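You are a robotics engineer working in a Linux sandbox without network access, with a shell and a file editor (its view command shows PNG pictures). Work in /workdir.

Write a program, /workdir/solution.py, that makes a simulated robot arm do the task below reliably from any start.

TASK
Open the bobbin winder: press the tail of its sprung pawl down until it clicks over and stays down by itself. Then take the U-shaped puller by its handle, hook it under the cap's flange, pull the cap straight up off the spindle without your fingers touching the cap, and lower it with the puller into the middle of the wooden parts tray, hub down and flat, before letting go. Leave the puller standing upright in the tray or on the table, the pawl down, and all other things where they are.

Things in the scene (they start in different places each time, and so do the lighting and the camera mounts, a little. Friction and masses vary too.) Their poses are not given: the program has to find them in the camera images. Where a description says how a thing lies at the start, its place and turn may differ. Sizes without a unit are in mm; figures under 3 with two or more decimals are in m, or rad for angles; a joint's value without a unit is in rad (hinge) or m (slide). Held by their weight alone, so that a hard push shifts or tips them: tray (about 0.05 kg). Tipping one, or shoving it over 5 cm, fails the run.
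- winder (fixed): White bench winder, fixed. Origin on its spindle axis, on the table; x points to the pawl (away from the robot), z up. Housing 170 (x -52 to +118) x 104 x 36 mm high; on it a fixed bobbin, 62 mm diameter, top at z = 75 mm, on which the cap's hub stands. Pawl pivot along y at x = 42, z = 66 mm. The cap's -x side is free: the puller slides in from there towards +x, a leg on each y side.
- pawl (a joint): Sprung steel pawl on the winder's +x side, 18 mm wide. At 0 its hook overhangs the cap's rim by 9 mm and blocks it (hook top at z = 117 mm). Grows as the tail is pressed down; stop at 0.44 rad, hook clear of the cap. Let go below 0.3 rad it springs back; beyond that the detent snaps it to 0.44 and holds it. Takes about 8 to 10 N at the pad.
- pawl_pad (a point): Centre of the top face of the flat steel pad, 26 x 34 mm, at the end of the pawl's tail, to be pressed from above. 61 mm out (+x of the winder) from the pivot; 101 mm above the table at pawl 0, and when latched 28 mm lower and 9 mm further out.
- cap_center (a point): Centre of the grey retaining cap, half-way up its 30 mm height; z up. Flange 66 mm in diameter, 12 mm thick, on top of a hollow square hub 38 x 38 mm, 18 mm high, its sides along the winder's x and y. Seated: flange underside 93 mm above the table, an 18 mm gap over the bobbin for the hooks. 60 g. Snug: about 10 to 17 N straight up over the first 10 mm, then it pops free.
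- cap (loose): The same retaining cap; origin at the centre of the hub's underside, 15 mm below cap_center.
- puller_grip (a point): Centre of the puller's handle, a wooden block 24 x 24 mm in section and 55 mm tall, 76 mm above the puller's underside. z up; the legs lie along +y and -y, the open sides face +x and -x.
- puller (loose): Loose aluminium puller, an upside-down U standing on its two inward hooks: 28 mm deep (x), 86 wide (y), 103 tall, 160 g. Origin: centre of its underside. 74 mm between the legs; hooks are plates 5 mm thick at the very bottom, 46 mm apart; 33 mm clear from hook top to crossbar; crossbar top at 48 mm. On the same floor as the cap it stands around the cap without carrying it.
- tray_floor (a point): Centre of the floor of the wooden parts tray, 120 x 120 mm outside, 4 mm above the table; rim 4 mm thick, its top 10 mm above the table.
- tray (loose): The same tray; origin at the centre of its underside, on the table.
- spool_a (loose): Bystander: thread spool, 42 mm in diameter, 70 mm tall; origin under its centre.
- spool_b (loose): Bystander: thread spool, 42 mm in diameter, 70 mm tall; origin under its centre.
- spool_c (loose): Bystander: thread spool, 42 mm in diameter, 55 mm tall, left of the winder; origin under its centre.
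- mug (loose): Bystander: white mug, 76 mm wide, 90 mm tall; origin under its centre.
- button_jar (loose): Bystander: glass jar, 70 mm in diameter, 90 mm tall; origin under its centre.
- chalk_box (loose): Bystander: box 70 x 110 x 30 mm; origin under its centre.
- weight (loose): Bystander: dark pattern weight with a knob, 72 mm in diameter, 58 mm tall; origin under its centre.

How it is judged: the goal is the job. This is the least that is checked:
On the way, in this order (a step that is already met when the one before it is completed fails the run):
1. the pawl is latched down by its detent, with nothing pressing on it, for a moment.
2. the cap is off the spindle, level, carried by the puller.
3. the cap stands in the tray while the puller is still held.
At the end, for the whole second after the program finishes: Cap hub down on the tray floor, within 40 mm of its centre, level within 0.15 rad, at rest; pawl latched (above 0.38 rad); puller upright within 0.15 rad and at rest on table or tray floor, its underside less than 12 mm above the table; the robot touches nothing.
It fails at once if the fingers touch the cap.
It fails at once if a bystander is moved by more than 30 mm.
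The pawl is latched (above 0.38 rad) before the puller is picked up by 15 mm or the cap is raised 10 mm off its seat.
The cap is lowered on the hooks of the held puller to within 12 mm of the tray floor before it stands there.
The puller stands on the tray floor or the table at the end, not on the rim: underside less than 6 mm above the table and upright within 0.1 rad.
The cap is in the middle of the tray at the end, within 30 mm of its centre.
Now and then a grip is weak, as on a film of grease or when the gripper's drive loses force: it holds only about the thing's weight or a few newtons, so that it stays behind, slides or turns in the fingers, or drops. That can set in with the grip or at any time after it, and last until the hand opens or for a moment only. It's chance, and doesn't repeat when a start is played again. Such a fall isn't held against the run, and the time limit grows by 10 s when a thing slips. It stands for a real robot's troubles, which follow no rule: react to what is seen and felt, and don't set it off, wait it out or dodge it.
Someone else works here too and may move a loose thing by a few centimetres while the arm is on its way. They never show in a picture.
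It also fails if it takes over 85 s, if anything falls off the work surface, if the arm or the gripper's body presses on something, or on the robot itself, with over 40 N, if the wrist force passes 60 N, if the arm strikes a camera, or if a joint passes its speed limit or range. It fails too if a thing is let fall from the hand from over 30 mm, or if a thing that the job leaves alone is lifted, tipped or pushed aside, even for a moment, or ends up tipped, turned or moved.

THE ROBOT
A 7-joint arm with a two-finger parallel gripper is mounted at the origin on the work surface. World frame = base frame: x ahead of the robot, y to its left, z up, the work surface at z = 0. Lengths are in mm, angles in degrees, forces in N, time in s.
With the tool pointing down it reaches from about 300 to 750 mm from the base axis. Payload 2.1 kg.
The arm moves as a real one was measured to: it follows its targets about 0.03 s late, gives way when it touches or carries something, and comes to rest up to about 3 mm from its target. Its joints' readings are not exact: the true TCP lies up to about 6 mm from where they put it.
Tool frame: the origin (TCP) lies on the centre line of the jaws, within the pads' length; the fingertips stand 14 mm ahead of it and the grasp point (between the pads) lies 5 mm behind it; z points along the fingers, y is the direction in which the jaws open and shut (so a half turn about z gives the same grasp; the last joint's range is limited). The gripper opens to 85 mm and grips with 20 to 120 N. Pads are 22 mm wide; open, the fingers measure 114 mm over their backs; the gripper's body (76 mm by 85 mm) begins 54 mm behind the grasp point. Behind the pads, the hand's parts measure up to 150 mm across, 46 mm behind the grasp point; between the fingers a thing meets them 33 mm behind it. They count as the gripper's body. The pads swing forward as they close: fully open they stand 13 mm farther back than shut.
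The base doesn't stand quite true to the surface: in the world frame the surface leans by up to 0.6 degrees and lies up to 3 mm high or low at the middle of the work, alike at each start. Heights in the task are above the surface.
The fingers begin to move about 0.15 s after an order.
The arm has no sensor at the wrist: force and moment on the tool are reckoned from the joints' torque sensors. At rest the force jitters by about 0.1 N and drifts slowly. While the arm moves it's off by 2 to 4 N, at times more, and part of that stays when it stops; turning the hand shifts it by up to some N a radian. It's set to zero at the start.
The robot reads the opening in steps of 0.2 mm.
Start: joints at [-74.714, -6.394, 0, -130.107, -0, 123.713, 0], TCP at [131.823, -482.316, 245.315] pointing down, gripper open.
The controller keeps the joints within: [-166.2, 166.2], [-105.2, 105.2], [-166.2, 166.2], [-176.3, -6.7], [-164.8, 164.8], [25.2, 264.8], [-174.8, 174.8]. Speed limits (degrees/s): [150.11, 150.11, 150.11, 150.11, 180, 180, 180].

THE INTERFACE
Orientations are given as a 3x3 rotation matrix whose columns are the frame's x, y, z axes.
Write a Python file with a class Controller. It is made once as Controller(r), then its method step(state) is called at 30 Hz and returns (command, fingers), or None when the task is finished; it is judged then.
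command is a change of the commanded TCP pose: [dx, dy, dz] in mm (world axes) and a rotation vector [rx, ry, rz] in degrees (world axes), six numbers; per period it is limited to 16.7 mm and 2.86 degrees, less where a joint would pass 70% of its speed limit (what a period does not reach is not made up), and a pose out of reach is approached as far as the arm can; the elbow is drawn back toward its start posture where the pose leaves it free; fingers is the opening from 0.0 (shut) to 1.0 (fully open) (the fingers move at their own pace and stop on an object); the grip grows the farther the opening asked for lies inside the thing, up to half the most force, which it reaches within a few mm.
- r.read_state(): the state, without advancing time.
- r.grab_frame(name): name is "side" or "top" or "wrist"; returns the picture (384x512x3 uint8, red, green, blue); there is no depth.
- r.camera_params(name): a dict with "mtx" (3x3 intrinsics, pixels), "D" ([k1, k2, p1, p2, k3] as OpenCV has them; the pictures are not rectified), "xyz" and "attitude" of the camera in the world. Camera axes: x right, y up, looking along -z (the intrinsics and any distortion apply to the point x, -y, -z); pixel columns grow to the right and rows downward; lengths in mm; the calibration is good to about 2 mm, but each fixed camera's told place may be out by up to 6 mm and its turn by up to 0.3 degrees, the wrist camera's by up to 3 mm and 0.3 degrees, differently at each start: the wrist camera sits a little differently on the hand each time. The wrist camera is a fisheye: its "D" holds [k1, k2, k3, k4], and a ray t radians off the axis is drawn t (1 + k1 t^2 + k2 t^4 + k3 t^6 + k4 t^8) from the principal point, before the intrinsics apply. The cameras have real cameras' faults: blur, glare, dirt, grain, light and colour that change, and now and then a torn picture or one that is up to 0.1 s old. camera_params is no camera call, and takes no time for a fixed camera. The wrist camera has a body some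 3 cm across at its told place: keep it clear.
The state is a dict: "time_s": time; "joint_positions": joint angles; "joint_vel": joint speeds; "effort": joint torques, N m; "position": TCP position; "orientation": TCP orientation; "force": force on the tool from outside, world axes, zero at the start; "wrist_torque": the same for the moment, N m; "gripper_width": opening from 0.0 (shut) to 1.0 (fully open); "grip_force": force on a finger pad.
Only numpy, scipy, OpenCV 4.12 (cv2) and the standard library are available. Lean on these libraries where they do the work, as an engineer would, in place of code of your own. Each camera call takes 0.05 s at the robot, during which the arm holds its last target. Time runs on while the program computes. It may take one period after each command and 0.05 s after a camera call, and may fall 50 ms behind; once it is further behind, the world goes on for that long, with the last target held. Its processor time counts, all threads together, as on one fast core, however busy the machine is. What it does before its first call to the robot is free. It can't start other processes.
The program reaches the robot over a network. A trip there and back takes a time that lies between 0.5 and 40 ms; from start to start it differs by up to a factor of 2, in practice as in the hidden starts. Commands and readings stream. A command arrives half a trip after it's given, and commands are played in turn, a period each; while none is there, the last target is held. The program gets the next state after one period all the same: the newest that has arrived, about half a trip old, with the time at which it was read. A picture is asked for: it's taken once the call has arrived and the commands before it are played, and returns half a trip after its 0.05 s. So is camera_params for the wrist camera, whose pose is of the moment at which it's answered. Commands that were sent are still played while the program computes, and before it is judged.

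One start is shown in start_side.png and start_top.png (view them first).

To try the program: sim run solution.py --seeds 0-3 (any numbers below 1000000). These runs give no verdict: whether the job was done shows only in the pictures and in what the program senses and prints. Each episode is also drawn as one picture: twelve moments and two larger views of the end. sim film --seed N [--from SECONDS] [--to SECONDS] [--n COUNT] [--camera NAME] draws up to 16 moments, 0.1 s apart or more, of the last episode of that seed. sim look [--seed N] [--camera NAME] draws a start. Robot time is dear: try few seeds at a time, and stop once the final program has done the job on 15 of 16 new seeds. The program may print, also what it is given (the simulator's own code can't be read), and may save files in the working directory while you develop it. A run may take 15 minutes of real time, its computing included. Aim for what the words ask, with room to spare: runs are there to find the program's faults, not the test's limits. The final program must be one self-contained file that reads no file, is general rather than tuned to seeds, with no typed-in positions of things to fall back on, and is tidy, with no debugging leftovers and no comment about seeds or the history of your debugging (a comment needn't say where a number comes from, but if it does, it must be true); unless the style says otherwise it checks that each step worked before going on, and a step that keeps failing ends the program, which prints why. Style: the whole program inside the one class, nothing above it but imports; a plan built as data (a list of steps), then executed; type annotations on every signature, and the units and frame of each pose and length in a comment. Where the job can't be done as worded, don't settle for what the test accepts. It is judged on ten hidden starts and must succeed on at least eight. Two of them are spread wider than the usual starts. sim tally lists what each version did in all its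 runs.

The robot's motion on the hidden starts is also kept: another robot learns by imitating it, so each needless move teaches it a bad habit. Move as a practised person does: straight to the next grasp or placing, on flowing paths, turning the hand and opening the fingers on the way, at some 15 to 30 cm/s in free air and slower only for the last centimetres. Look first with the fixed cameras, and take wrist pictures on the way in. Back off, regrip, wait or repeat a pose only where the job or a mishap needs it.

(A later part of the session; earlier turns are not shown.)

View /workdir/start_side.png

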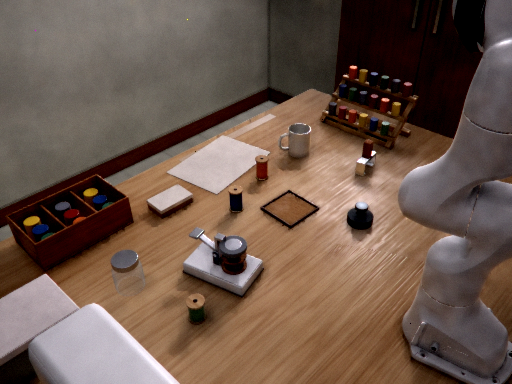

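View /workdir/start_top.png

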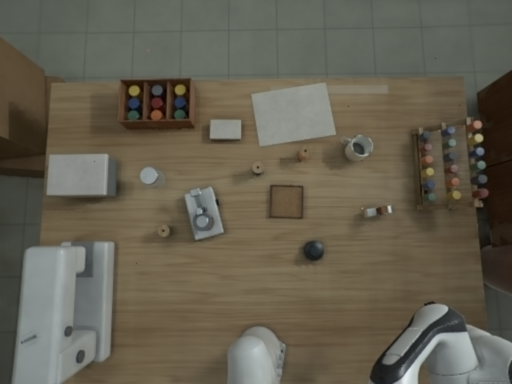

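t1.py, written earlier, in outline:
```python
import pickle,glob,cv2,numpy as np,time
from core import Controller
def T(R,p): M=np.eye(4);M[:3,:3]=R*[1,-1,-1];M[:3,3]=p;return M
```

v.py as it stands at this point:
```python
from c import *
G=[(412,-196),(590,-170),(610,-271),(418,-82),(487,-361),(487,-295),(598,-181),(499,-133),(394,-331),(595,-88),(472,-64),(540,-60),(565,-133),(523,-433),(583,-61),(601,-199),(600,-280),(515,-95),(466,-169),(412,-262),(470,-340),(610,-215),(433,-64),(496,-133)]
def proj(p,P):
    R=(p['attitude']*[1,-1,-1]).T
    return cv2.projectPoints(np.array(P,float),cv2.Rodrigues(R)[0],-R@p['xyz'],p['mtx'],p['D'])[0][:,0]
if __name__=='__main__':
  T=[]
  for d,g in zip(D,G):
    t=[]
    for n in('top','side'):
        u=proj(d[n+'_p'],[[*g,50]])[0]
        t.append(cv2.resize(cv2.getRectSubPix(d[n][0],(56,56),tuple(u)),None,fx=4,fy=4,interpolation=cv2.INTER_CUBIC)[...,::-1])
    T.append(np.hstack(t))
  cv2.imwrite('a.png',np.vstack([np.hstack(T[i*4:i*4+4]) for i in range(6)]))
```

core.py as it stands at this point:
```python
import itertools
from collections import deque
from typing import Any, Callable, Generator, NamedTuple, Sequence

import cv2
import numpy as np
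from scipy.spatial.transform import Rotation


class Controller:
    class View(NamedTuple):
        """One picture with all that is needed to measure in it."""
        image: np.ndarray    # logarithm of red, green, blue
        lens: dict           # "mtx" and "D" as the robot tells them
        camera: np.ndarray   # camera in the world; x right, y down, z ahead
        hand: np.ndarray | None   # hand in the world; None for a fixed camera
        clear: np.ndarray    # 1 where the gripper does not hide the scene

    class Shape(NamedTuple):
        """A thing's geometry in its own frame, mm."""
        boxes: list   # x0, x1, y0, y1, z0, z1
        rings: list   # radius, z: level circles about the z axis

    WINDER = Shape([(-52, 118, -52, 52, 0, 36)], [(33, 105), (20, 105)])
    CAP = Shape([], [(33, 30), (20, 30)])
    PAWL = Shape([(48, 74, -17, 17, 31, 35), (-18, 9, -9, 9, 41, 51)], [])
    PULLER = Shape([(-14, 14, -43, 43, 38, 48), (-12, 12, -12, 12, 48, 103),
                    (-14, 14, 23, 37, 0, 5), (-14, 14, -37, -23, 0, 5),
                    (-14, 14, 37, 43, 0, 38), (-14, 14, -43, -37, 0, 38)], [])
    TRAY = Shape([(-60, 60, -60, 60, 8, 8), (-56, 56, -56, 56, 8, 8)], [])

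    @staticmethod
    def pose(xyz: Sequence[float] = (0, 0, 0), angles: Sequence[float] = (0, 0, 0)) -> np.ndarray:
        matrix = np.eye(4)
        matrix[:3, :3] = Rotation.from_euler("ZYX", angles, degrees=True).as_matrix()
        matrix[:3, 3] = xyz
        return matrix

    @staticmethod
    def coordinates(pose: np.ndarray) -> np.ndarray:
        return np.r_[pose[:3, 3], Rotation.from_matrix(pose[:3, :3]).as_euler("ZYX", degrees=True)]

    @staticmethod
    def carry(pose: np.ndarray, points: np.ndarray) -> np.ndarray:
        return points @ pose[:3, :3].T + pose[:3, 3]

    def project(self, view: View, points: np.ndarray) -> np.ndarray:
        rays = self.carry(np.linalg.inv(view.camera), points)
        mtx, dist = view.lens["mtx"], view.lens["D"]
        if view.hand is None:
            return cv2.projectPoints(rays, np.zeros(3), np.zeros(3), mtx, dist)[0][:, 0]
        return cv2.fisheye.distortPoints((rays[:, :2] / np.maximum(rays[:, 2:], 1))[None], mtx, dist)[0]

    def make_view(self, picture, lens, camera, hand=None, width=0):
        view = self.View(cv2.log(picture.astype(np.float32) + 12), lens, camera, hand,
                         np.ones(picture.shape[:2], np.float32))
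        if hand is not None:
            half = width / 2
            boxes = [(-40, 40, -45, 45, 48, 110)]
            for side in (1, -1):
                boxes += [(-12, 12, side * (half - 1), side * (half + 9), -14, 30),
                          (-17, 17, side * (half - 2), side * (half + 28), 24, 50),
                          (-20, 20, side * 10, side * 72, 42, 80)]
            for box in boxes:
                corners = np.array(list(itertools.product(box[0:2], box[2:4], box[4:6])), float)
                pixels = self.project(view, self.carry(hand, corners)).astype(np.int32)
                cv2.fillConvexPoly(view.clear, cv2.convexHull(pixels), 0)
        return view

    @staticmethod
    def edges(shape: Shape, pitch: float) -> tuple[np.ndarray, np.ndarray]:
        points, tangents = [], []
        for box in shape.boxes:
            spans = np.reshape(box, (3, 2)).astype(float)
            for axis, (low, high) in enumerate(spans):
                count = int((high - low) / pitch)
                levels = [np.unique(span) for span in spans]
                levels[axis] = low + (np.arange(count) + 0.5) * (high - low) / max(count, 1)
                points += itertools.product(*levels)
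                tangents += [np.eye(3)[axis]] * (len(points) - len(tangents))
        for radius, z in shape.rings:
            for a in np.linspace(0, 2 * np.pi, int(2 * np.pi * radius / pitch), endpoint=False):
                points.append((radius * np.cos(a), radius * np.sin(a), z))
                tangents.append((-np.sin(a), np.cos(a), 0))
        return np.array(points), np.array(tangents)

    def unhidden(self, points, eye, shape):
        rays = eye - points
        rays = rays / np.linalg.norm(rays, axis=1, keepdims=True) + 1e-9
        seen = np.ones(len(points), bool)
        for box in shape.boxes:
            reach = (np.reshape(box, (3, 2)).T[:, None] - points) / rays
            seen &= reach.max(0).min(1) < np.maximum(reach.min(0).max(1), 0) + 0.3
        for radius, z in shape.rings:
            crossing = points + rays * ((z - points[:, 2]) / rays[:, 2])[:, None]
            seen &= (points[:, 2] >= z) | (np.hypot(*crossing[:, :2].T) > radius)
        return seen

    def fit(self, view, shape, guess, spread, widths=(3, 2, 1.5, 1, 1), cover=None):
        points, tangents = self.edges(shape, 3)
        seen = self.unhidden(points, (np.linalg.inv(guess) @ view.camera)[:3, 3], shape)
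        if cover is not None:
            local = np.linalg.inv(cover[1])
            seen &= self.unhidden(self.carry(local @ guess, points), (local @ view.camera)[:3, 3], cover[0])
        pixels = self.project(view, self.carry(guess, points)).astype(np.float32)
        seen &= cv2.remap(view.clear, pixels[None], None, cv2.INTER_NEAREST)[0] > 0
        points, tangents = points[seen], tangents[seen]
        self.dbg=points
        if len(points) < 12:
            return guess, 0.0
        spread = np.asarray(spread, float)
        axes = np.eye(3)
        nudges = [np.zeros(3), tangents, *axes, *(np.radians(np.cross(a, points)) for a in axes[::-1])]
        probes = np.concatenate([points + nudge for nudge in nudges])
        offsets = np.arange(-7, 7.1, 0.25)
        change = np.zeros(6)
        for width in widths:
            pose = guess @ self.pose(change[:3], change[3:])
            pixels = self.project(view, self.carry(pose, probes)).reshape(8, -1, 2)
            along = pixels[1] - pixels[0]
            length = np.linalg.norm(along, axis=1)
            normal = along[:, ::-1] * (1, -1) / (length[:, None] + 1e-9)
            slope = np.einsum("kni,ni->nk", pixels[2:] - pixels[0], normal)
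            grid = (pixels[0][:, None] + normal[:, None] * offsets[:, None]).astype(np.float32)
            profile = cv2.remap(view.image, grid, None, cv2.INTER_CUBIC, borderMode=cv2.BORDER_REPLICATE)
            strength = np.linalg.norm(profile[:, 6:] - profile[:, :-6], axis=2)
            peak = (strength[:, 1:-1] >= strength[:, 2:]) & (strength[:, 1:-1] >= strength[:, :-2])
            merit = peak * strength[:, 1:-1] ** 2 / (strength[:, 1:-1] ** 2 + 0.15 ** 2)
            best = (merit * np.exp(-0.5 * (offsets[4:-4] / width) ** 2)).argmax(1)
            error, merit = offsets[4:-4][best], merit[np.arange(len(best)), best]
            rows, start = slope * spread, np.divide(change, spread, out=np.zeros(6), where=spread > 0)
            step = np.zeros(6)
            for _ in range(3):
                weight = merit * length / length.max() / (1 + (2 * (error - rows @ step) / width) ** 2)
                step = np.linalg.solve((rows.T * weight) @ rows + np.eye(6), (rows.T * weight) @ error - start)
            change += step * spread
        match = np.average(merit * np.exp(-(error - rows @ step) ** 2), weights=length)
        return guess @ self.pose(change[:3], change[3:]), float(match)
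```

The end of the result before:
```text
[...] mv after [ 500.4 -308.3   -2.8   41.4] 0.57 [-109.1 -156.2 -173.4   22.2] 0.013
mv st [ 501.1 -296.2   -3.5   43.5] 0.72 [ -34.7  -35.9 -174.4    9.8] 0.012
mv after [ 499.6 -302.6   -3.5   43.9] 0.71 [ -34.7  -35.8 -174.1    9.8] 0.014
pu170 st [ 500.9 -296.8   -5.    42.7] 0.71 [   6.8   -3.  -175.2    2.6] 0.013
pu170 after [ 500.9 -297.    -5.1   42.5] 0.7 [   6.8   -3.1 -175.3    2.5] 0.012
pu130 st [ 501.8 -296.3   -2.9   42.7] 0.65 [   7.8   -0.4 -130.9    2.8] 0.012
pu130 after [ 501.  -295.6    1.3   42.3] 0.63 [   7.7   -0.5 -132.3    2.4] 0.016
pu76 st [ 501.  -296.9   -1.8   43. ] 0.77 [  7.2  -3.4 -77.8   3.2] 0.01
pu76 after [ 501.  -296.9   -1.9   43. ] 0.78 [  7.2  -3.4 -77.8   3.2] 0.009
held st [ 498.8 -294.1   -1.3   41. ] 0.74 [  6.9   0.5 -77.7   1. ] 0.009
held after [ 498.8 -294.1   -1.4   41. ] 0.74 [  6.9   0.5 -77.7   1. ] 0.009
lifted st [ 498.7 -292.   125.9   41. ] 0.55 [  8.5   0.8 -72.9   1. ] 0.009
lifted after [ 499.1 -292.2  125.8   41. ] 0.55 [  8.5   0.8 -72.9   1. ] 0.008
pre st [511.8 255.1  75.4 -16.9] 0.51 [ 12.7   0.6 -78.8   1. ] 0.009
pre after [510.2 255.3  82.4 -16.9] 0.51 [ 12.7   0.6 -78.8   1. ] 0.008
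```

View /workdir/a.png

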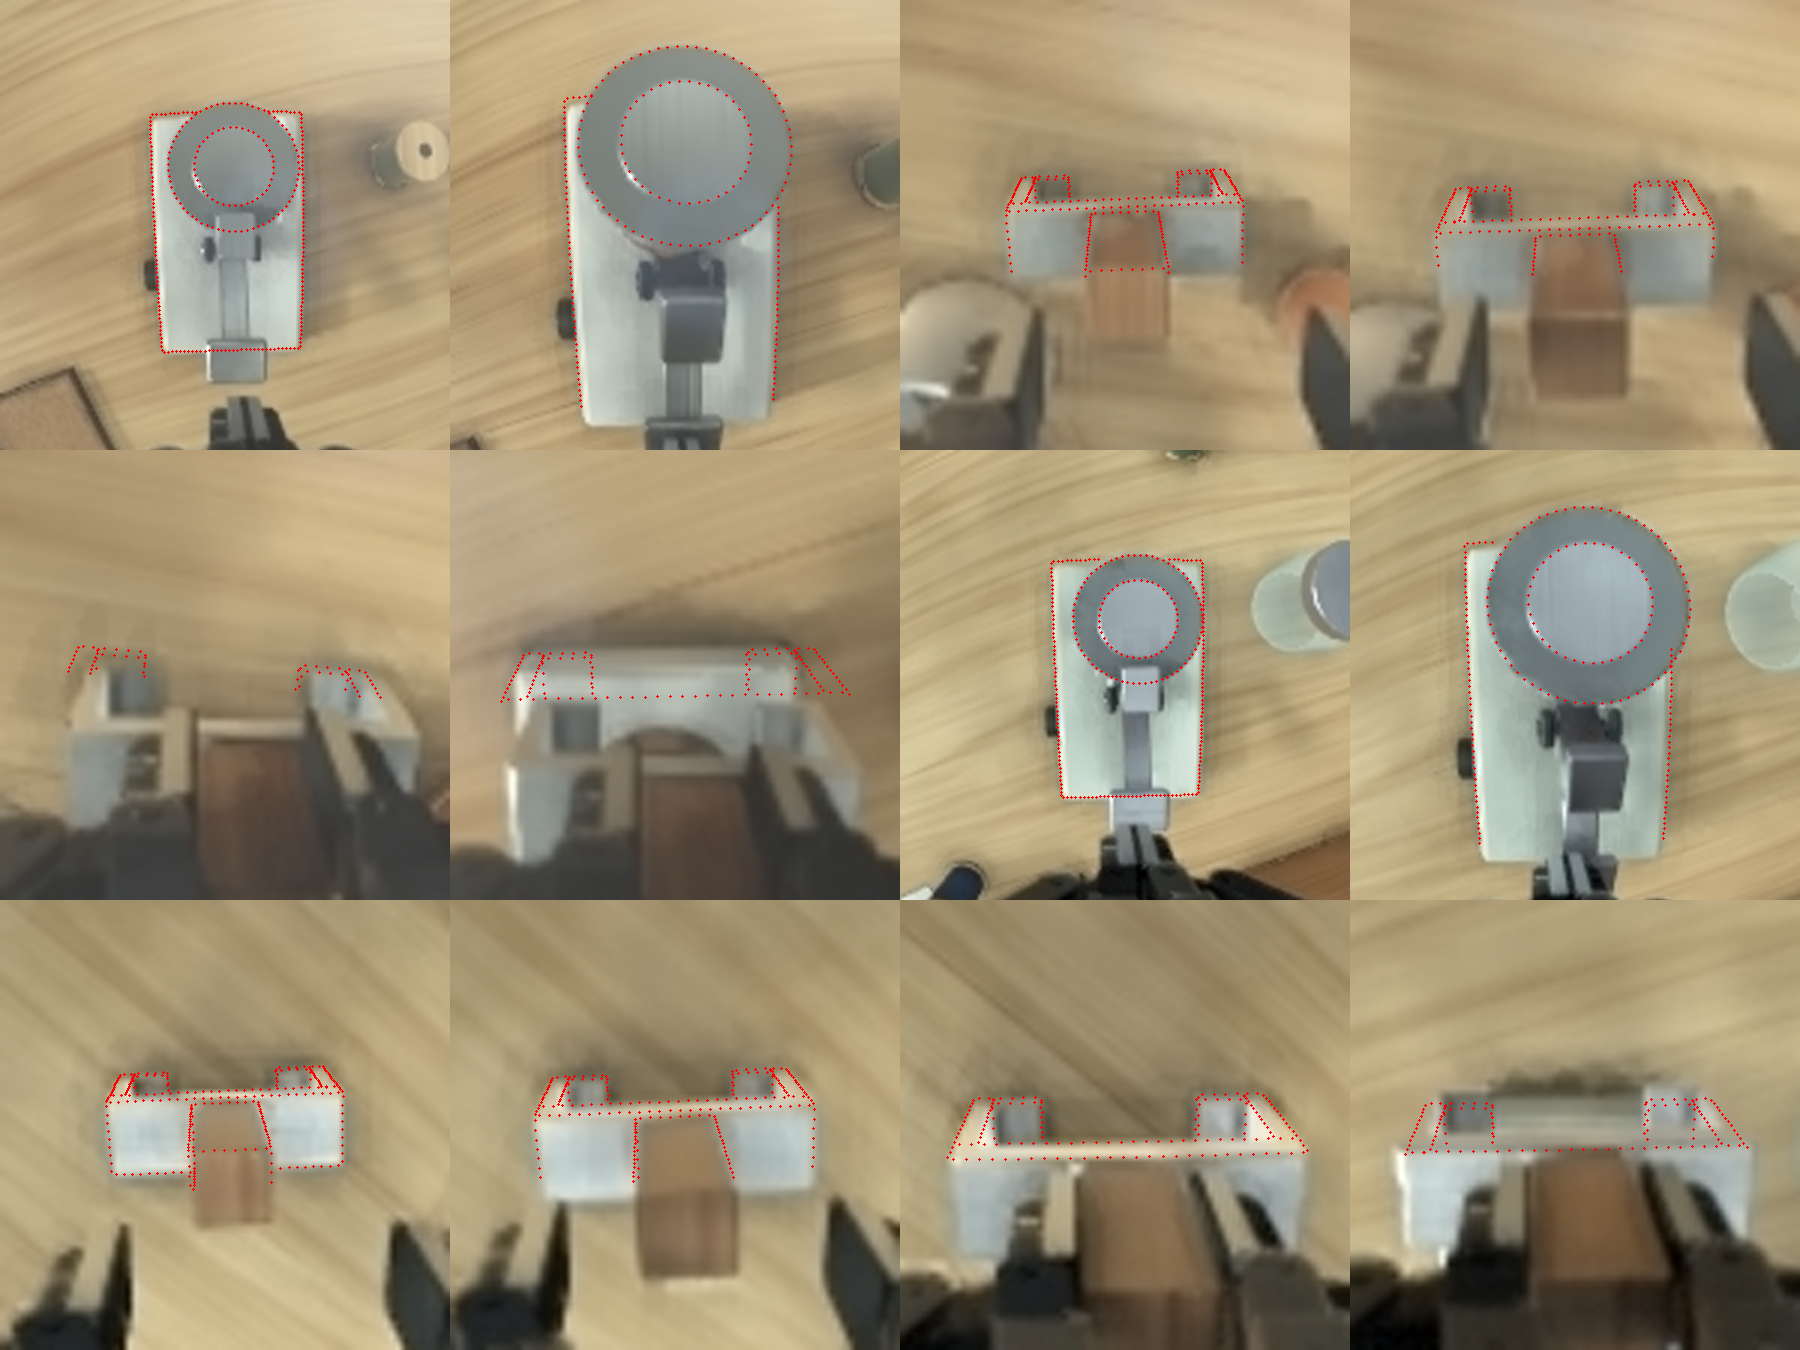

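```bash
cd /workdir; python3 - <<'E'
s=open('core.py').read()
a=s.index("            boxes = [(-40");b=s.index("            for box in boxes:")
s=s[:a]+"""            boxes = [(-8, 40, -45, 45, 55, 110)]
            for side in (1, -1):
                boxes += [(-11, 11, side * (half + 1), side * (half + 7), -13, 25),
                          (-11, 11, side * (half + 2), side * (half + 24), 14, 32),
                          (-14, 14, side * (half + 2), side * 62, 38, 70)]
"""+s[b:]
open('core.py','w').write(s)
E
cat > t2.py <<'E'
from t1 import *
O=[]
for f in sorted(glob.glob('data/e_*')):
    e=pickle.load(open(f,'rb'));p0=e['pics'][0];X=np.linalg.inv(T(p0['st']['orientation'],p0['st']['position']))@T(p0['p']['attitude'],p0['p']['xyz'])
    for p in e['pics']:
      if p['tag'] in('abovepad','pu130','lifted'):
        H=T(p['st']['orientation'],p['st']['position']);v=c.make_view(p['im'],p['p'],H@X,H,p['st']['gripper_width']*85)
        o=cv2.resize(p['im'][160:280,176:346,::-1],None,fx=3,fy=3,interpolation=cv2.INTER_CUBIC)
        m=cv2.resize(v.clear[160:280,176:346],None,fx=3,fy=3,interpolation=0).astype('u1');o[cv2.dilate(m,None)!=m]=(0,0,255);O.append(o)
cv2.imwrite('a.png',np.vstack([np.hstack(O[:3]),np.hstack(O[3:])]))
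E
python3 t2.py; python3 t1.py | grep -E "(held|lifted|pre|pu...?) st"; python3 t2.py
```

View /workdir/a.png

```text
pu170 st [ 629.  -281.6   -2.1   11.5] 0.56 [  20.3   -7.5 -172.1    1.6] 0.011
pu130 st [ 629.2 -281.8   -1.6   11.6] 0.6 [  18.6   -6.4 -130.6    1.6] 0.012
pu76 st [ 628.2 -282.3   -0.1    9.6] 0.52 [ 20.   -8.2 -75.9  -0.4] 0.011
held st [ 625.5 -283.6    0.2   18.6] 0.26 [ 16.8  -8.8 -76.    8.7] 0.01
lifted st [ 612.1 -274.8  119.5   13.5] 0.25 [  6.1   1.4 -78.8   3.5] 0.011
pre st [357.7 216.   79.1 -16.1] 0.28 [  5.4   0.8 -76.9   1.9] 0.011
pu170 st [ 500.9 -296.8   -5.1   42.7] 0.72 [   6.8   -3.  -175.3    2.6] 0.012
pu130 st [ 501.6 -296.1   -2.9   42.8] 0.69 [   7.7   -0.2 -131.     2.9] 0.012
pu76 st [ 500.8 -296.4   -2.4   43. ] 0.66 [  7.4  -2.9 -78.3   3.1] 0.012
held st [ 498.9 -293.1   -3.4   41.2] 0.66 [  7.6   1.1 -79.8   1.2] 0.011
lifted st [ 497.6 -292.3  120.    41.5] 0.58 [  7.4   1.2 -78.8   1.5] 0.011
pre st [508.  255.6  73.8 -16.7] 0.54 [  8.9  -0.1 -80.4   1.2] 0.011
```

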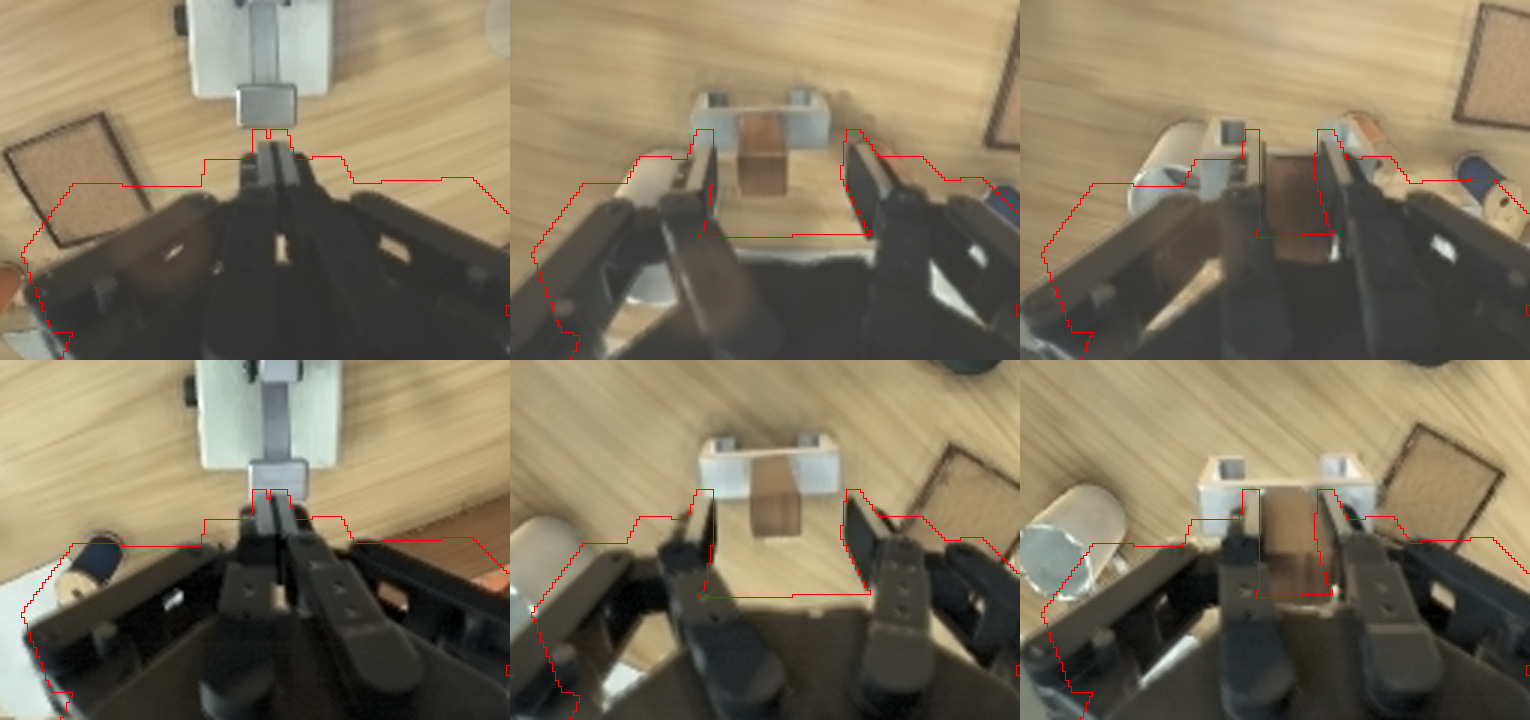

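```bash
cd /workdir; cat > part2.py <<'E'

    class Trouble(Exception):
        """A step did not work."""

    def __init__(self, r):
        self.robot = r
        self.state = None
        self.fingers = 1.0
        self.route = deque()
        self.holding = False
        self.program = self.execute()

    def step(self, state):
        first = self.state is None
        self.state = state
        if first:
            self.sent = self.coordinates(self.hand())
            self.trail = deque([self.sent] * 16, maxlen=16)
            self.aims = deque([self.sent] * 4, maxlen=4)
            self.trim = np.zeros(6)
            self.trimming = np.zeros(6)
        if next(self.program, "finished") == "finished":
            return None
        return self.advance(), self.fingers

    def hand(self, state=None):
        state = state or self.state
        return self.frame(state["orientation"], state["position"])

    @staticmethod
    def frame(axes, origin):
        matrix = np.eye(4)
        matrix[:3, :3], matrix[:3, 3] = axes * (1, -1, -1), origin
        return matrix

    def width(self):
        return 85 * self.state["gripper_width"]

    def advance(self):
        lead, time_left = self.trail[-1], 1 / 30
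        while self.route and time_left > 0:
            goal, speed = self.route[0]
            need = max(np.linalg.norm(goal[:3] - lead[:3]) / speed, np.linalg.norm(goal[3:] - lead[3:]) / 60)
            lead = goal if need <= time_left else lead + (goal - lead) * time_left / need
            if need <= time_left:
                self.route.popleft()
            time_left -= need
        self.trail.append(lead)
        error = self.aims[0] - self.coordinates(self.hand())
        self.trim = np.clip(self.trim + 0.08 * self.trimming * error, -4, 4)
        self.aims.append(np.mean(self.trail, axis=0))
        last, self.sent = self.sent, self.aims[-1] + self.trim
        turn = (Rotation.from_euler("ZYX", self.sent[3:], degrees=True)
                * Rotation.from_euler("ZYX", last[3:], degrees=True).inv())
        return np.r_[self.sent[:3] - last[:3], turn.as_rotvec(degrees=True)]

    def go(self, *legs):
        self.route = deque((self.coordinates(pose), speed) for pose, speed in legs)

    def halt(self):
        self.route.clear()
        self.trail.extend([self.aims[-1]] * 16)

    def remaining(self):
        goal = self.route[-1][0] if self.route else self.trail[-1]
        return np.linalg.norm(goal - self.aims[-1])

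    def follow(self, until=lambda: False, within=0.01, limit=20):
        rest = self.state["force"]
        while self.remaining() > within:
            yield
            if self.holding and self.width() < 15:
                raise self.Trouble("the puller slid out of the fingers")
            if np.linalg.norm(self.state["force"] - rest) > limit:
                raise self.Trouble("the hand met something in its way")
            if until():
                return True
        return False

    def pause(self, seconds, until=lambda: False):
        for _ in range(round(seconds * 30)):
            if until():
                return
            yield

    def snap(self):
        before = self.state
        picture = self.robot.grab_frame("wrist")
        after = self.robot.read_state()
        share = np.clip(1 - 0.045 / max(after["time_s"] - before["time_s"], 1e-3), 0, 1)
        at = (1 - share) * self.coordinates(self.hand(before)) + share * self.coordinates(self.hand(after))
        hand = self.pose(at[:3], at[3:])
        return self.make_view(picture, self.lens, hand @ self.mount, hand, self.width())

    def fixed_views(self):
        views = []
        for name in ("top", "side"):
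            lens = self.robot.camera_params(name)
            views.append(self.make_view(self.robot.grab_frame(name), lens, self.frame(lens["attitude"], lens["xyz"])))
        return views

    def flatten(self, view, layer, corner, cell, size, z):
        plane = np.array([[cell, 0, corner[0]], [0, cell, corner[1]], [0, 0, z], [0, 0, 1]])
        to_plane = np.linalg.inv((np.linalg.inv(view.camera) @ plane)[:3])
        mtx, dist = view.lens["mtx"], view.lens["D"]
        if view.hand is None:
            maps = cv2.initUndistortRectifyMap(mtx, dist, to_plane, np.eye(3), size, cv2.CV_32FC1)
        else:
            maps = cv2.fisheye.initUndistortRectifyMap(mtx, dist, np.eye(3), to_plane, size, cv2.CV_32FC1)
        return cv2.remap(layer, *maps, cv2.INTER_LINEAR, borderMode=cv2.BORDER_REPLICATE)

    @staticmethod
    def shifted(layer, cells):
        return cv2.warpAffine(layer, np.c_[np.eye(2), -cells], layer.shape[::-1], borderMode=cv2.BORDER_REPLICATE)

    def search(self, views, shape, centre, reach, cell, yaws, colour=0.0):
        corner, size = np.subtract(centre[:2], reach), tuple(int(2 * r / cell) + 1 for r in reach)
        points, tangents = self.edges(shape, cell)
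        tops = {box[5] for box in shape.boxes} | {z for _, z in shape.rings}
        fields = {}
        for z in tops:
            field = 0
            for view in views:
                flat = self.flatten(view, view.image, corner, cell, size, centre[2] + z)
                slope = cv2.Sobel(flat, -1, 1, 0, scale=1 / 8) + 1j * cv2.Sobel(flat, -1, 0, 1, scale=1 / 8)
                clear = self.flatten(view, view.clear, corner, cell, size, centre[2] + z)
                field += clear * (slope ** 2 @ np.ones(3, np.float32)) / (abs(slope) ** 2 @ np.ones(3, np.float32) + 0.06 ** 2)
            fields[z] = field / len(views)
        level = np.isin(points[:, 2], list(tops)) & (tangents[:, 2] == 0)
        level &= self.unhidden(points, np.array([0, 0, 1e5]), shape)
        points, tangents = points[level], tangents[level]
        half = int(np.hypot(*points[:, :2].T).max() / cell) + 2
        if colour:
            view = views[0]
            blue = view.image[..., 2] - view.image[..., 0]
            blue = np.where(view.clear > 0, blue, np.median(self.flatten(view, blue, corner, cell, size, centre[2])))
            bar, handle = (cv2.GaussianBlur(self.flatten(view, blue, corner, cell, size, centre[2] + z), (0, 0), 3.5 / cell)
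                           for z in (48, 85))
        scores = []
        for yaw in yaws:
            turn = np.exp(1j * np.radians(yaw))
            spots, sense = (points[:, :2] @ (1, 1j)) * turn / cell, -((tangents[:, :2] @ (1, 1j)) * turn) ** 2
            score = 0
            for z, field in fields.items():
                kernel = np.zeros((2 * half + 1, 2 * half + 1), np.complex64)
                on = points[:, 2] == z
                kernel[np.rint(spots.imag[on]).astype(int) + half, np.rint(spots.real[on]).astype(int) + half] = sense[on]
                for part in (np.real, np.imag):
                    score += cv2.filter2D(part(field), -1, part(kernel), borderType=cv2.BORDER_CONSTANT) / len(points)
            if colour:
                ends = []
                for side in (1j, -1j):
                    spots = turn * np.array([31 * side, 31 * side + 25, 31 * side - 25, 55 * side]) / cell
                    end, *around = (self.shifted(bar, np.array([s.real, s.imag])) for s in spots)
                    ends.append(end - (np.maximum.reduce([handle, *around]) + (handle + sum(around)) / 4) / 2)
                score += colour * np.minimum(*ends)
            scores.append(score)
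        k, row, column = np.unravel_index(np.argmax(scores), np.shape(scores))
        self.dbgs=np.max(scores,0)
        return self.pose((*(corner + cell * np.array([column, row])), centre[2]), (yaws[k], 0, 0)), float(scores[k][row, column])
E
cat core.py part2.py > core2.py
cat > t3.py <<'E'
from t1 import *
import core2,c as C
from v import G
c=core2.Controller(None)
def second(S,r=8):
    S=S.copy();i,j=np.unravel_index(S.argmax(),S.shape);S[max(i-r,0):i+r,max(j-r,0):j+r]=-1;return round(float(S.max()),2)
for d,g in zip(C.D,G):
    V=[c.make_view(d[n][0],d[n+'_p'],T(d[n+'_p']['attitude'],d[n+'_p']['xyz'])) for n in('top','side')];o=[];t=time.time()
    for sh,y,col in((c.WINDER,np.arange(-60,61,8),0),(c.TRAY,np.arange(-45,45,7.5),0),(c.PULLER,np.arange(-90,90,12),3)):
        P,s=c.search(V,sh,(510,0,0),(290,540),4,y,col);o+=[c.coordinates(P)[[0,1,3]],round(s,2),second(c.dbgs,10),'|']
    print(*o,g,round(time.time()-t,2))
for f in sorted(glob.glob('data/e_*')):
    e=pickle.load(open(f,'rb'));p0=e['pics'][0];X=np.linalg.inv(T(p0['st']['orientation'],p0['st']['position']))@T(p0['p']['attitude'],p0['p']['xyz'])
    w,pu,tr=e['co']
    for p in e['pics'][8:13]:
        H=T(p['st']['orientation'],p['st']['position']);t=time.time();v=c.make_view(p['im'],p['p'],H@X,H,p['st']['gripper_width']*85)
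        P,s=c.search([v],c.PULLER,(pu[0],pu[1],0),(110,110),2.5,pu[2]+np.arange(-32,33,8),1);print(p['tag'],c.coordinates(P),s,second(c.dbgs),time.time()-t)
E
python3 t3.py
```

```text
Traceback (most recent call last):
  File "/workdir/t3.py", line 4, in <module>
    c=core2.Controller(None)
  File "/workdir/core2.py", line 149, in __init__
    self.program = self.execute()
                   ^^^^^^^^^^^^
AttributeError: 'Controller' object has no attribute 'execute'
```

```bash
cd /workdir; sed -i 's/core2.Controller(None)/object.__new__(core2.Controller)/' t3.py; python3 t3.py
```

```text
[440. 276.  20.] 0.56 0.25 | [ 584.  -360.     7.5] 0.76 0.31 | [ 412. -192.  -18.] 1.17 0.38 | (412, -196) 0.49
[428. 228. -20.] 0.51 0.27 | [ 416.  -180.     7.5] 0.7 0.37 | [ 584. -168.   -6.] 0.96 0.32 | (590, -170) 0.48
[412. 196. -20.] 0.53 0.26 | [568.  -32.    7.5] 0.71 0.49 | [ 612. -276.    6.] 1.16 0.38 | (610, -271) 0.48
[480. 128.   4.] 0.6 0.23 | [ 560.  -356.    -7.5] 0.76 0.37 | [420. -84.   6.] 1.43 0.4 | (418, -82) 0.47
[548. 120. -12.] 0.53 0.21 | [ 560.  -228.     7.5] 0.76 0.42 | [ 488. -364.   18.] 0.86 0.36 | (487, -361) 0.48
[560. 240. -20.] 0.5 0.23 | [ 440. -116.   15.] 0.67 0.41 | [ 492. -300.   42.] 0.94 0.42 | (487, -295) 0.48
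[472. 208.  -4.] 0.57 0.26 | [ 424. -276.  -15.] 0.79 0.41 | [ 596. -180.    6.] 1.22 0.41 | (598, -181) 0.48
[504. 140.  12.] 0.63 0.23 | [ 436.  -288.    -7.5] 0.8 0.39 | [ 488. -112.   30.] 1.43 0.37 | (499, -133) 0.47
[440. 200. -12.] 0.53 0.2 | [ 600.  -120.    -7.5] 0.82 0.43 | [ 392. -336.  -18.] 1.22 0.44 | (394, -331) 0.47
[580.  84.  12.] 0.38 0.2 | [ 420.  -248.    -7.5] 0.57 0.44 | [596. -88.  42.] 1.34 0.4 | (595, -88) 0.47
[524. 168. -12.] 0.43 0.24 | [ 576.  -200.     7.5] 0.66 0.47 | [456. -44.  42.] 1.41 0.39 | (472, -64) 0.47
[420. 276. -20.] 0.44 0.22 | [ 560.  -396.    -7.5] 0.75 0.38 | [544. -60. -18.] 0.78 0.46 | (540, -60) 0.48
[564. 208. -12.] 0.64 0.25 | [ 412. -216.  -15.] 0.74 0.5 | [ 564. -132.  -18.] 1.43 0.44 | (565, -133) 0.47
[520. 136. -12.] 0.52 0.22 | [ 496.  -168.    -7.5] 0.82 0.38 | [ 524. -436.    6.] 0.84 0.4 | (523, -433) 0.47
[440.  88.  12.] 0.61 0.28 | [ 548.  -216.     7.5] 0.79 0.35 | [580. -60.  -6.] 1.19 0.43 | (583, -61) 0.49
[600. 172. -20.] 0.61 0.25 | [440.  -16.    7.5] 0.77 0.44 | [ 600. -200.  -18.] 1.05 0.36 | (601, -199) 0.48
[500.  44.  -4.] 0.56 0.24 | [ 576.  -132.    -7.5] 0.67 0.37 | [ 600. -280.   30.] 0.93 0.56 | (600, -280) 0.48
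[572. 148.  -4.] 0.5 0.33 | [ 516.  -232.    -7.5] 0.72 0.33 | [508. -84.   6.] 1.22 0.56 | (515, -95) 0.48
[416.  68. -20.] 0.49 0.2 | [ 588.  -304.    -7.5] 0.77 0.42 | [ 464. -164.   30.] 1.23 0.45 | (466, -169) 0.47
[432.  92. -20.] 0.6 0.3 | [ 500. -112.   15.] 0.76 0.4 | [ 412. -260.   -6.] 1.22 0.42 | (412, -262) 0.47
[472.  44.   4.] 0.64 0.24 | [ 636.  -164.     7.5] 0.75 0.36 | [ 464. -344.  -18.] 1.11 0.42 | (470, -340) 0.47
[576.  56. -20.] 0.44 0.23 | [ 484.  -124.    -7.5] 0.71 0.29 | [ 644. -216.   18.] 0.95 0.38 | (610, -215) 0.48
[516.  68.   4.] 0.58 0.21 | [ 524.  -188.     7.5] 0.64 0.35 | [432. -68.  -6.] 1.11 0.43 | (433, -64) 0.48
[504.  80. -20.] 0.49 0.22 | [ 460.  -336.    -7.5] 0.72 0.47 | [ 496. -132.  -18.] 1.31 0.44 | (496, -133) 0.47
mv [ 607.  -274.5    0.     2.     0.     0. ] 0.5334417819976807 0.19 0.06366944313049316
mv [ 624.5 -279.5    0.    10.     0.     0. ] 0.6312227249145508 0.23 0.06367945671081543
pu170 [ 627. -282.    0.   10.    0.    0.] 0.7784138917922974 0.2 0.06516075134277344
pu130 [ 627. -282.    0.    2.    0.    0.] 0.6640629768371582 0.21 0.06551933288574219
pu76 [ 602.  -289.5    0.     2.     0.     0. ] 0.351881742477417 0.28 0.06715965270996094
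mv [ 503.  -295.5    0.    48.     0.     0. ] 0.6472269296646118 0.22 0.06435346603393555
mv [ 500.5 -295.5    0.    40.     0.     0. ] 0.881452202796936 0.18 0.06357502937316895
pu170 [ 498. -298.    0.   40.    0.    0.] 0.870023250579834 0.24 0.06363487243652344
pu130 [ 500.5 -298.     0.    40.     0.     0. ] 0.8919662833213806 0.22 0.06354784965515137
pu76 [ 493.  -300.5    0.    16.     0.     0. ] 0.38287171721458435 0.27 0.06350278854370117
```

```bash
cd /workdir; cat > part3.py <<'E'

    def note(self,*a): pass

    def locate(self, view, shape, guess, reach=50, turn=24, colour=0.0):
        yaws = self.coordinates(guess)[3] + np.arange(-turn, turn + 1, 8)
        rough, _ = self.search([view], shape, guess[:3, 3], (reach + 65, reach + 65), 3, yaws, colour)
        return self.fit(view, shape, rough, (5, 5, 3, 4, 0, 0))

    def sight(self, name, measure, least):
        for _ in range(4):
            pose, match = measure(self.snap())
            self.note(name, self.coordinates(pose), match)
            if match > least:
                return pose
            self.halt()
            yield from self.pause(0.2)
        raise self.Trouble(f"the {name} cannot be made out")

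    def above(self, pose, z):
        return self.pose((pose[0, 3], pose[1, 3], z), (self.coordinates(pose)[3], 0, 0))

    def survey(self):
        lens = self.lens = self.robot.camera_params("wrist")
        self.mount = np.linalg.inv(self.hand()) @ self.frame(lens["attitude"], lens["xyz"])
        views = self.fixed_views()
        area = (510, 0, 0), (290, 540), 4
        self.winder, a = self.search(views, self.WINDER, *area, np.arange(-60, 61, 8))
        self.tray, b = self.search(views, self.TRAY, *area, np.arange(-45, 45, 7.5))
        self.puller, c = self.search(views, self.PULLER, *area, np.arange(-90, 90, 12), 3)
        self.note('survey', *(self.coordinates(p)[[0,1,3]] for p in (self.winder, self.tray, self.puller)), a, b, c)
        yield

    def press_pawl(self):
        self.fingers = 0.0
        self.go((self.winder @ self.pose((104, 0, 165)), 280))
        yield from self.follow(within=8)
        self.winder = yield from self.sight("winder", lambda v: self.locate(v, self.WINDER, self.winder, 30, 8), 0.3)
        self.go((self.winder @ self.pose((105, 0, 122)), 110), (self.winder @ self.pose((114, 0, 87)), 45))
        yield from self.follow(within=0.5)
        self.winder = yield from self.sight("winder", lambda v: self.fit(v, self.WINDER, self.winder, (5, 5, 5, 3, 0, 0)), 0.3)
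        self.go((self.winder @ self.pose((112, 0, 165)), 160))
        yield from self.follow(until=lambda: not self.route)
        v = self.snap()
        for a in (0, 25.2):
            p, m = self.fit(v, self.PAWL, self.winder @ self.pose((42, 0, 66), (0, a, 0)), (1, 1, 4, 0, 0, 0))
            self.note('pawl', a, m, self.coordinates(np.linalg.inv(self.winder) @ p))

    def in_hand(self, view):
        held, match = self.fit(view, self.PULLER, view.hand @ self.held, (2, 2, 3, 1, 2, 0))
        return np.linalg.inv(view.hand) @ held, match

    def take_puller(self):
        self.fingers = 0.7
        grip = self.pose((0, 0, 76))
        self.go((self.above(self.puller, 165), 280))
        yield from self.follow(within=8)
        self.puller = yield from self.sight("puller", lambda v: self.locate(v, self.PULLER, self.puller, colour=1), 0.35)
        self.go((self.puller @ self.pose((0, 0, 135)), 120), (self.puller @ grip, 110))
        yield from self.follow(within=0.5, limit=12)
        self.fingers = 0.0
        self.puller = yield from self.sight("puller", lambda v: self.fit(v, self.PULLER, self.puller, (4, 4, 3, 3, 0, 0)), 0.3)
        yield from self.pause(1.5, lambda: self.state["grip_force"] > 50)
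        self.held = np.linalg.inv(self.hand()) @ self.puller
        self.held = self.pose((self.held[0, 3], 0, self.held[2, 3]))
        self.held = yield from self.sight("held puller", self.in_hand, 0.3)
        self.holding = True

    def by_puller(self, pose):
        return pose @ np.linalg.inv(self.held)

    def hook_cap(self):
        entry = self.winder @ self.pose((-62, 0, 81.5))
        self.go((self.by_puller(self.above(self.puller, 128)), 180), (self.by_puller(self.above(entry, 128)), 260))
        yield from self.follow(until=lambda: self.state["position"][2] > self.puller[2, 3] + 84)
        self.held = yield from self.sight("held puller", self.in_hand, 0.3)
        yield from self.follow(until=lambda: not self.route)
        self.go((self.by_puller(entry), 90))
        yield from self.follow(within=20)
        self.held = yield from self.sight("held puller", self.in_hand, 0.3)
        self.go((self.by_puller(entry), 90), (self.by_puller(self.winder @ self.pose((0, 0, 81.5))), 60))
        self.trimming[:] = 1
        yield from self.follow(within=0.5, limit=9)
        self.trimming[:] = 0

    def pull_cap(self):
        self.go((self.by_puller(self.winder @ self.pose((0, 0, 115))), 40))
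        yield from self.follow(until=lambda: not self.route, limit=35)
        self.go((self.by_puller(self.winder @ self.pose((0, 0, 140))), 80))
        yield from self.follow(until=lambda: not self.route, limit=35)
        v = self.snap()
        self.held, m = self.in_hand(v)
        self.note('held', self.coordinates(self.held), m)
        p, m = self.fit(v, self.CAP, v.hand @ self.held @ self.pose((0, 0, -13)), (4, 2, 1, 0, 0, 0), cover=(self.PULLER, v.hand @ self.held))
        self.note('cap', self.coordinates(np.linalg.inv(v.hand @ self.held) @ p), m)

    def place_cap(self):
        yaw = self.coordinates(self.winder)[3]
        spot = lambda z: self.by_puller(self.pose(self.tray[:3, 3] + (0, 0, z), (yaw, 0, 0)))
        self.go((self.by_puller(self.winder @ self.pose((0, 0, 140))), 80), (spot(130), 250), (spot(45), 130))
        yield from self.follow(within=60, limit=35)
        self.tray = yield from self.sight("tray", lambda v: self.locate(v, self.TRAY, self.tray), 0.3)
        self.go((spot(45), 110))
        yield from self.follow(within=6)
        self.tray = yield from self.sight("tray", lambda v: self.locate(v, self.TRAY, self.tray), 0.3)
        self.go((spot(22), 60), (spot(-4), 25))
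        yield from self.follow(within=20)
        rest = self.state["force"][2]
        ok = yield from self.follow(until=lambda: self.state["force"][2] - rest > 4.5)
        self.halt()
        self.note('touch', ok, self.coordinates(np.linalg.inv(self.tray) @ self.hand() @ self.held))

    def let_go(self):
        self.holding = False
        self.fingers = 0.6
        yield from self.pause(1, lambda: self.width() > 34)
        self.go((self.hand() @ self.pose((0, 0, 60)), 140))
        yield from self.follow()
        self.snap()

    def execute(self):
        for f in (self.survey, self.press_pawl, self.take_puller, self.hook_cap, self.pull_cap, self.place_cap, self.let_go):
            self.note('STEP', f.__name__)
            try:
                yield from f()
            except self.Trouble as t:
                print('TROUBLE', t)
                self.halt()
                yield from self.pause(1)
                self.snap(); self.fixed_views()
                return
E
cat > devtail.py <<'E'


import pickle,time
np.set_printoptions(precision=1,suppress=True,linewidth=170)
Base=Controller
class Controller(Base):
    def __init__(s,r):
        s.L=[];s.V=[];s.N=[];super().__init__(r)
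    def note(s,*a):
        t=' '.join(str(round(x,2) if isinstance(x,float) else x) for x in (s.state['time_s'],*a));s.N.append(t);print(t)
    def make_view(s,picture,*a):
        s.V.append((s.state['time_s'],picture,a));return super().make_view(picture,*a)
    def step(s,st):
        c=super().step(st)
        s.L.append((st,s.aims[-1],s.fingers))
        if c is None: pickle.dump(dict(L=s.L,V=s.V,N=s.N),open('/workdir/data/r_%d.pkl'%time.time_ns(),'wb'))
        return c
E
cat core.py part2.py part3.py devtail.py > dev.py; time sim run dev.py --seeds 2-5
```

```text
seed 2: ran (22.32 s, 0.47 s of it while the program computed)
  peaks (forces smoothed over 0.04 s; joint_speed as a share of its limit): {'wrist_N': 14.62, 'joint_speed': 0.34}; upsets: ['puller was moved 19 mm at 7.3 s']
  printed:
    0.0 STEP survey
    0.0 survey [412. 196. -20.] [568.  -32.    7.5] [ 612. -276.    6.] 0.53 0.69 1.14
    0.57 STEP press_pawl
    3.6 winder [410.  195.5  -2.7 -16.5   0.    0. ] 0.59
    5.28 winder [408.6 195.8  -1.5 -16.    0.    0. ] 0.6
    5.84 pawl 0 0.3 [42.  -0.2 70.3  0.   0.   0. ]
    5.84 pawl 25.2 0.58 [42.7 -0.4 67.4  0.  25.2 -0. ]
    5.84 STEP take_puller
    7.86 puller [ 628.8 -283.2    0.    10.2    0.     0. ] 0.5
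    9.27 puller [ 628.7 -282.3    0.1   11.6    0.     0. ] 0.58
    9.75 held puller [  0.6   1.2 -76.7   0.6  -0.1   0. ] 0.62
    9.75 STEP hook_cap
    10.1 held puller [  0.1   1.2 -76.9   1.    0.4  -0. ] 0.61
    13.36 held puller [  0.6   1.3 -77.    0.9   0.5  -0. ] 0.48
    14.88 STEP pull_cap
    16.07 held [  0.9   2.2 -77.7   0.8   0.4  -0. ] 0.52
    16.07 cap [  1.3   0.3 -13.    0.    0.    0. ] 0.34
    16.07 STEP place_cap
    17.69 tray [562.5 -31.2  -6.3   1.5   0.    0. ] 0.42
    18.35 tray [563.7 -37.7  -0.9  -1.    0.    0. ] 0.44
    19.77 touch True [ -2.8   1.3   3.6 -15.    0.1  -0.1]
    19.77 STEP let_go
seed 3: ran (12.52 s, 0.47 s of it while the program computed)
  peaks (forces smoothed over 0.04 s; joint_speed as a share of its limit): {'wrist_N': 13.9, 'joint_speed': 0.29}; upsets: ['puller was moved 25 mm at 1.9 s']
  printed:
    0.0 STEP survey
    0.0 survey [480. 128.   4.] [ 560.  -356.    -7.5] [420. -84.   6.] 0.6 0.76 1.42
    0.57 STEP press_pawl
    3.67 winder [482.6 137.5  -1.5   2.9   0.    0. ] 0.65
    5.37 winder [481.2 137.8   0.4   3.3   0.    0. ] 0.63
    5.92 pawl 0 0.31 [41.9 -0.3 70.5  0.   0.   0. ]
    5.92 pawl 25.2 0.67 [43.5  0.3 67.7  0.  25.2  0. ]
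    5.92 STEP take_puller
    7.36 puller [408.1 -55.7  -1.2  11.5   0.    0. ] 0.58
    8.83 puller [409.5 -54.4  -1.3  11.3   0.    0. ] 0.62
    9.32 held puller [  1.4   0.  -76.1   0.1   0.6   0. ] 0.54
    9.32 STEP hook_cap
    9.69 held puller [  2.3   0.7 -79.4   0.2  -1.5   0. ] 0.48
    TROUBLE the puller slid out of the fingers
seed 4: ran (7.98 s, 0.43 s of it while the program computed)
  peaks (forces smoothed over 0.04 s; joint_speed as a share of its limit): {'wrist_N': 12.51, 'joint_speed': 0.34}
  printed:
    0.0 STEP survey
    0.0 survey [560. 240. -20.] [ 440. -116.   15.] [ 492. -296.   42.] 0.51 0.67 0.99
    0.58 STEP press_pawl
    4.05 winder [567.9 241.5  -2.9 -17.2   0.    0. ] 0.7
    TROUBLE the hand met something in its way
seed 5: ran (7.52 s, 0.42 s of it while the program computed)
  peaks (forces smoothed over 0.04 s; joint_speed as a share of its limit): {'wrist_N': 9.25, 'joint_speed': 0.3}
  printed:
    0.0 STEP survey
    0.0 survey [548. 120. -12.] [ 560.  -220.     7.5] [ 488. -364.   18.] 0.53 0.76 0.86
    0.57 STEP press_pawl
    3.73 winder [551.4 126.2  -3.   -8.8   0.    0. ] 0.68
    TROUBLE the hand met something in its way
seed 2 drawn, picture: /workdir/pics/film_31_2.png
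seed 3 drawn, picture: /workdir/pics/film_31_3.png
seed 4 drawn, picture: /workdir/pics/film_31_4.png
seed 5 drawn, picture: /workdir/pics/film_31_5.png
4 run

real	0m29.553s
user	0m0.025s
sys	0m0.004s
```

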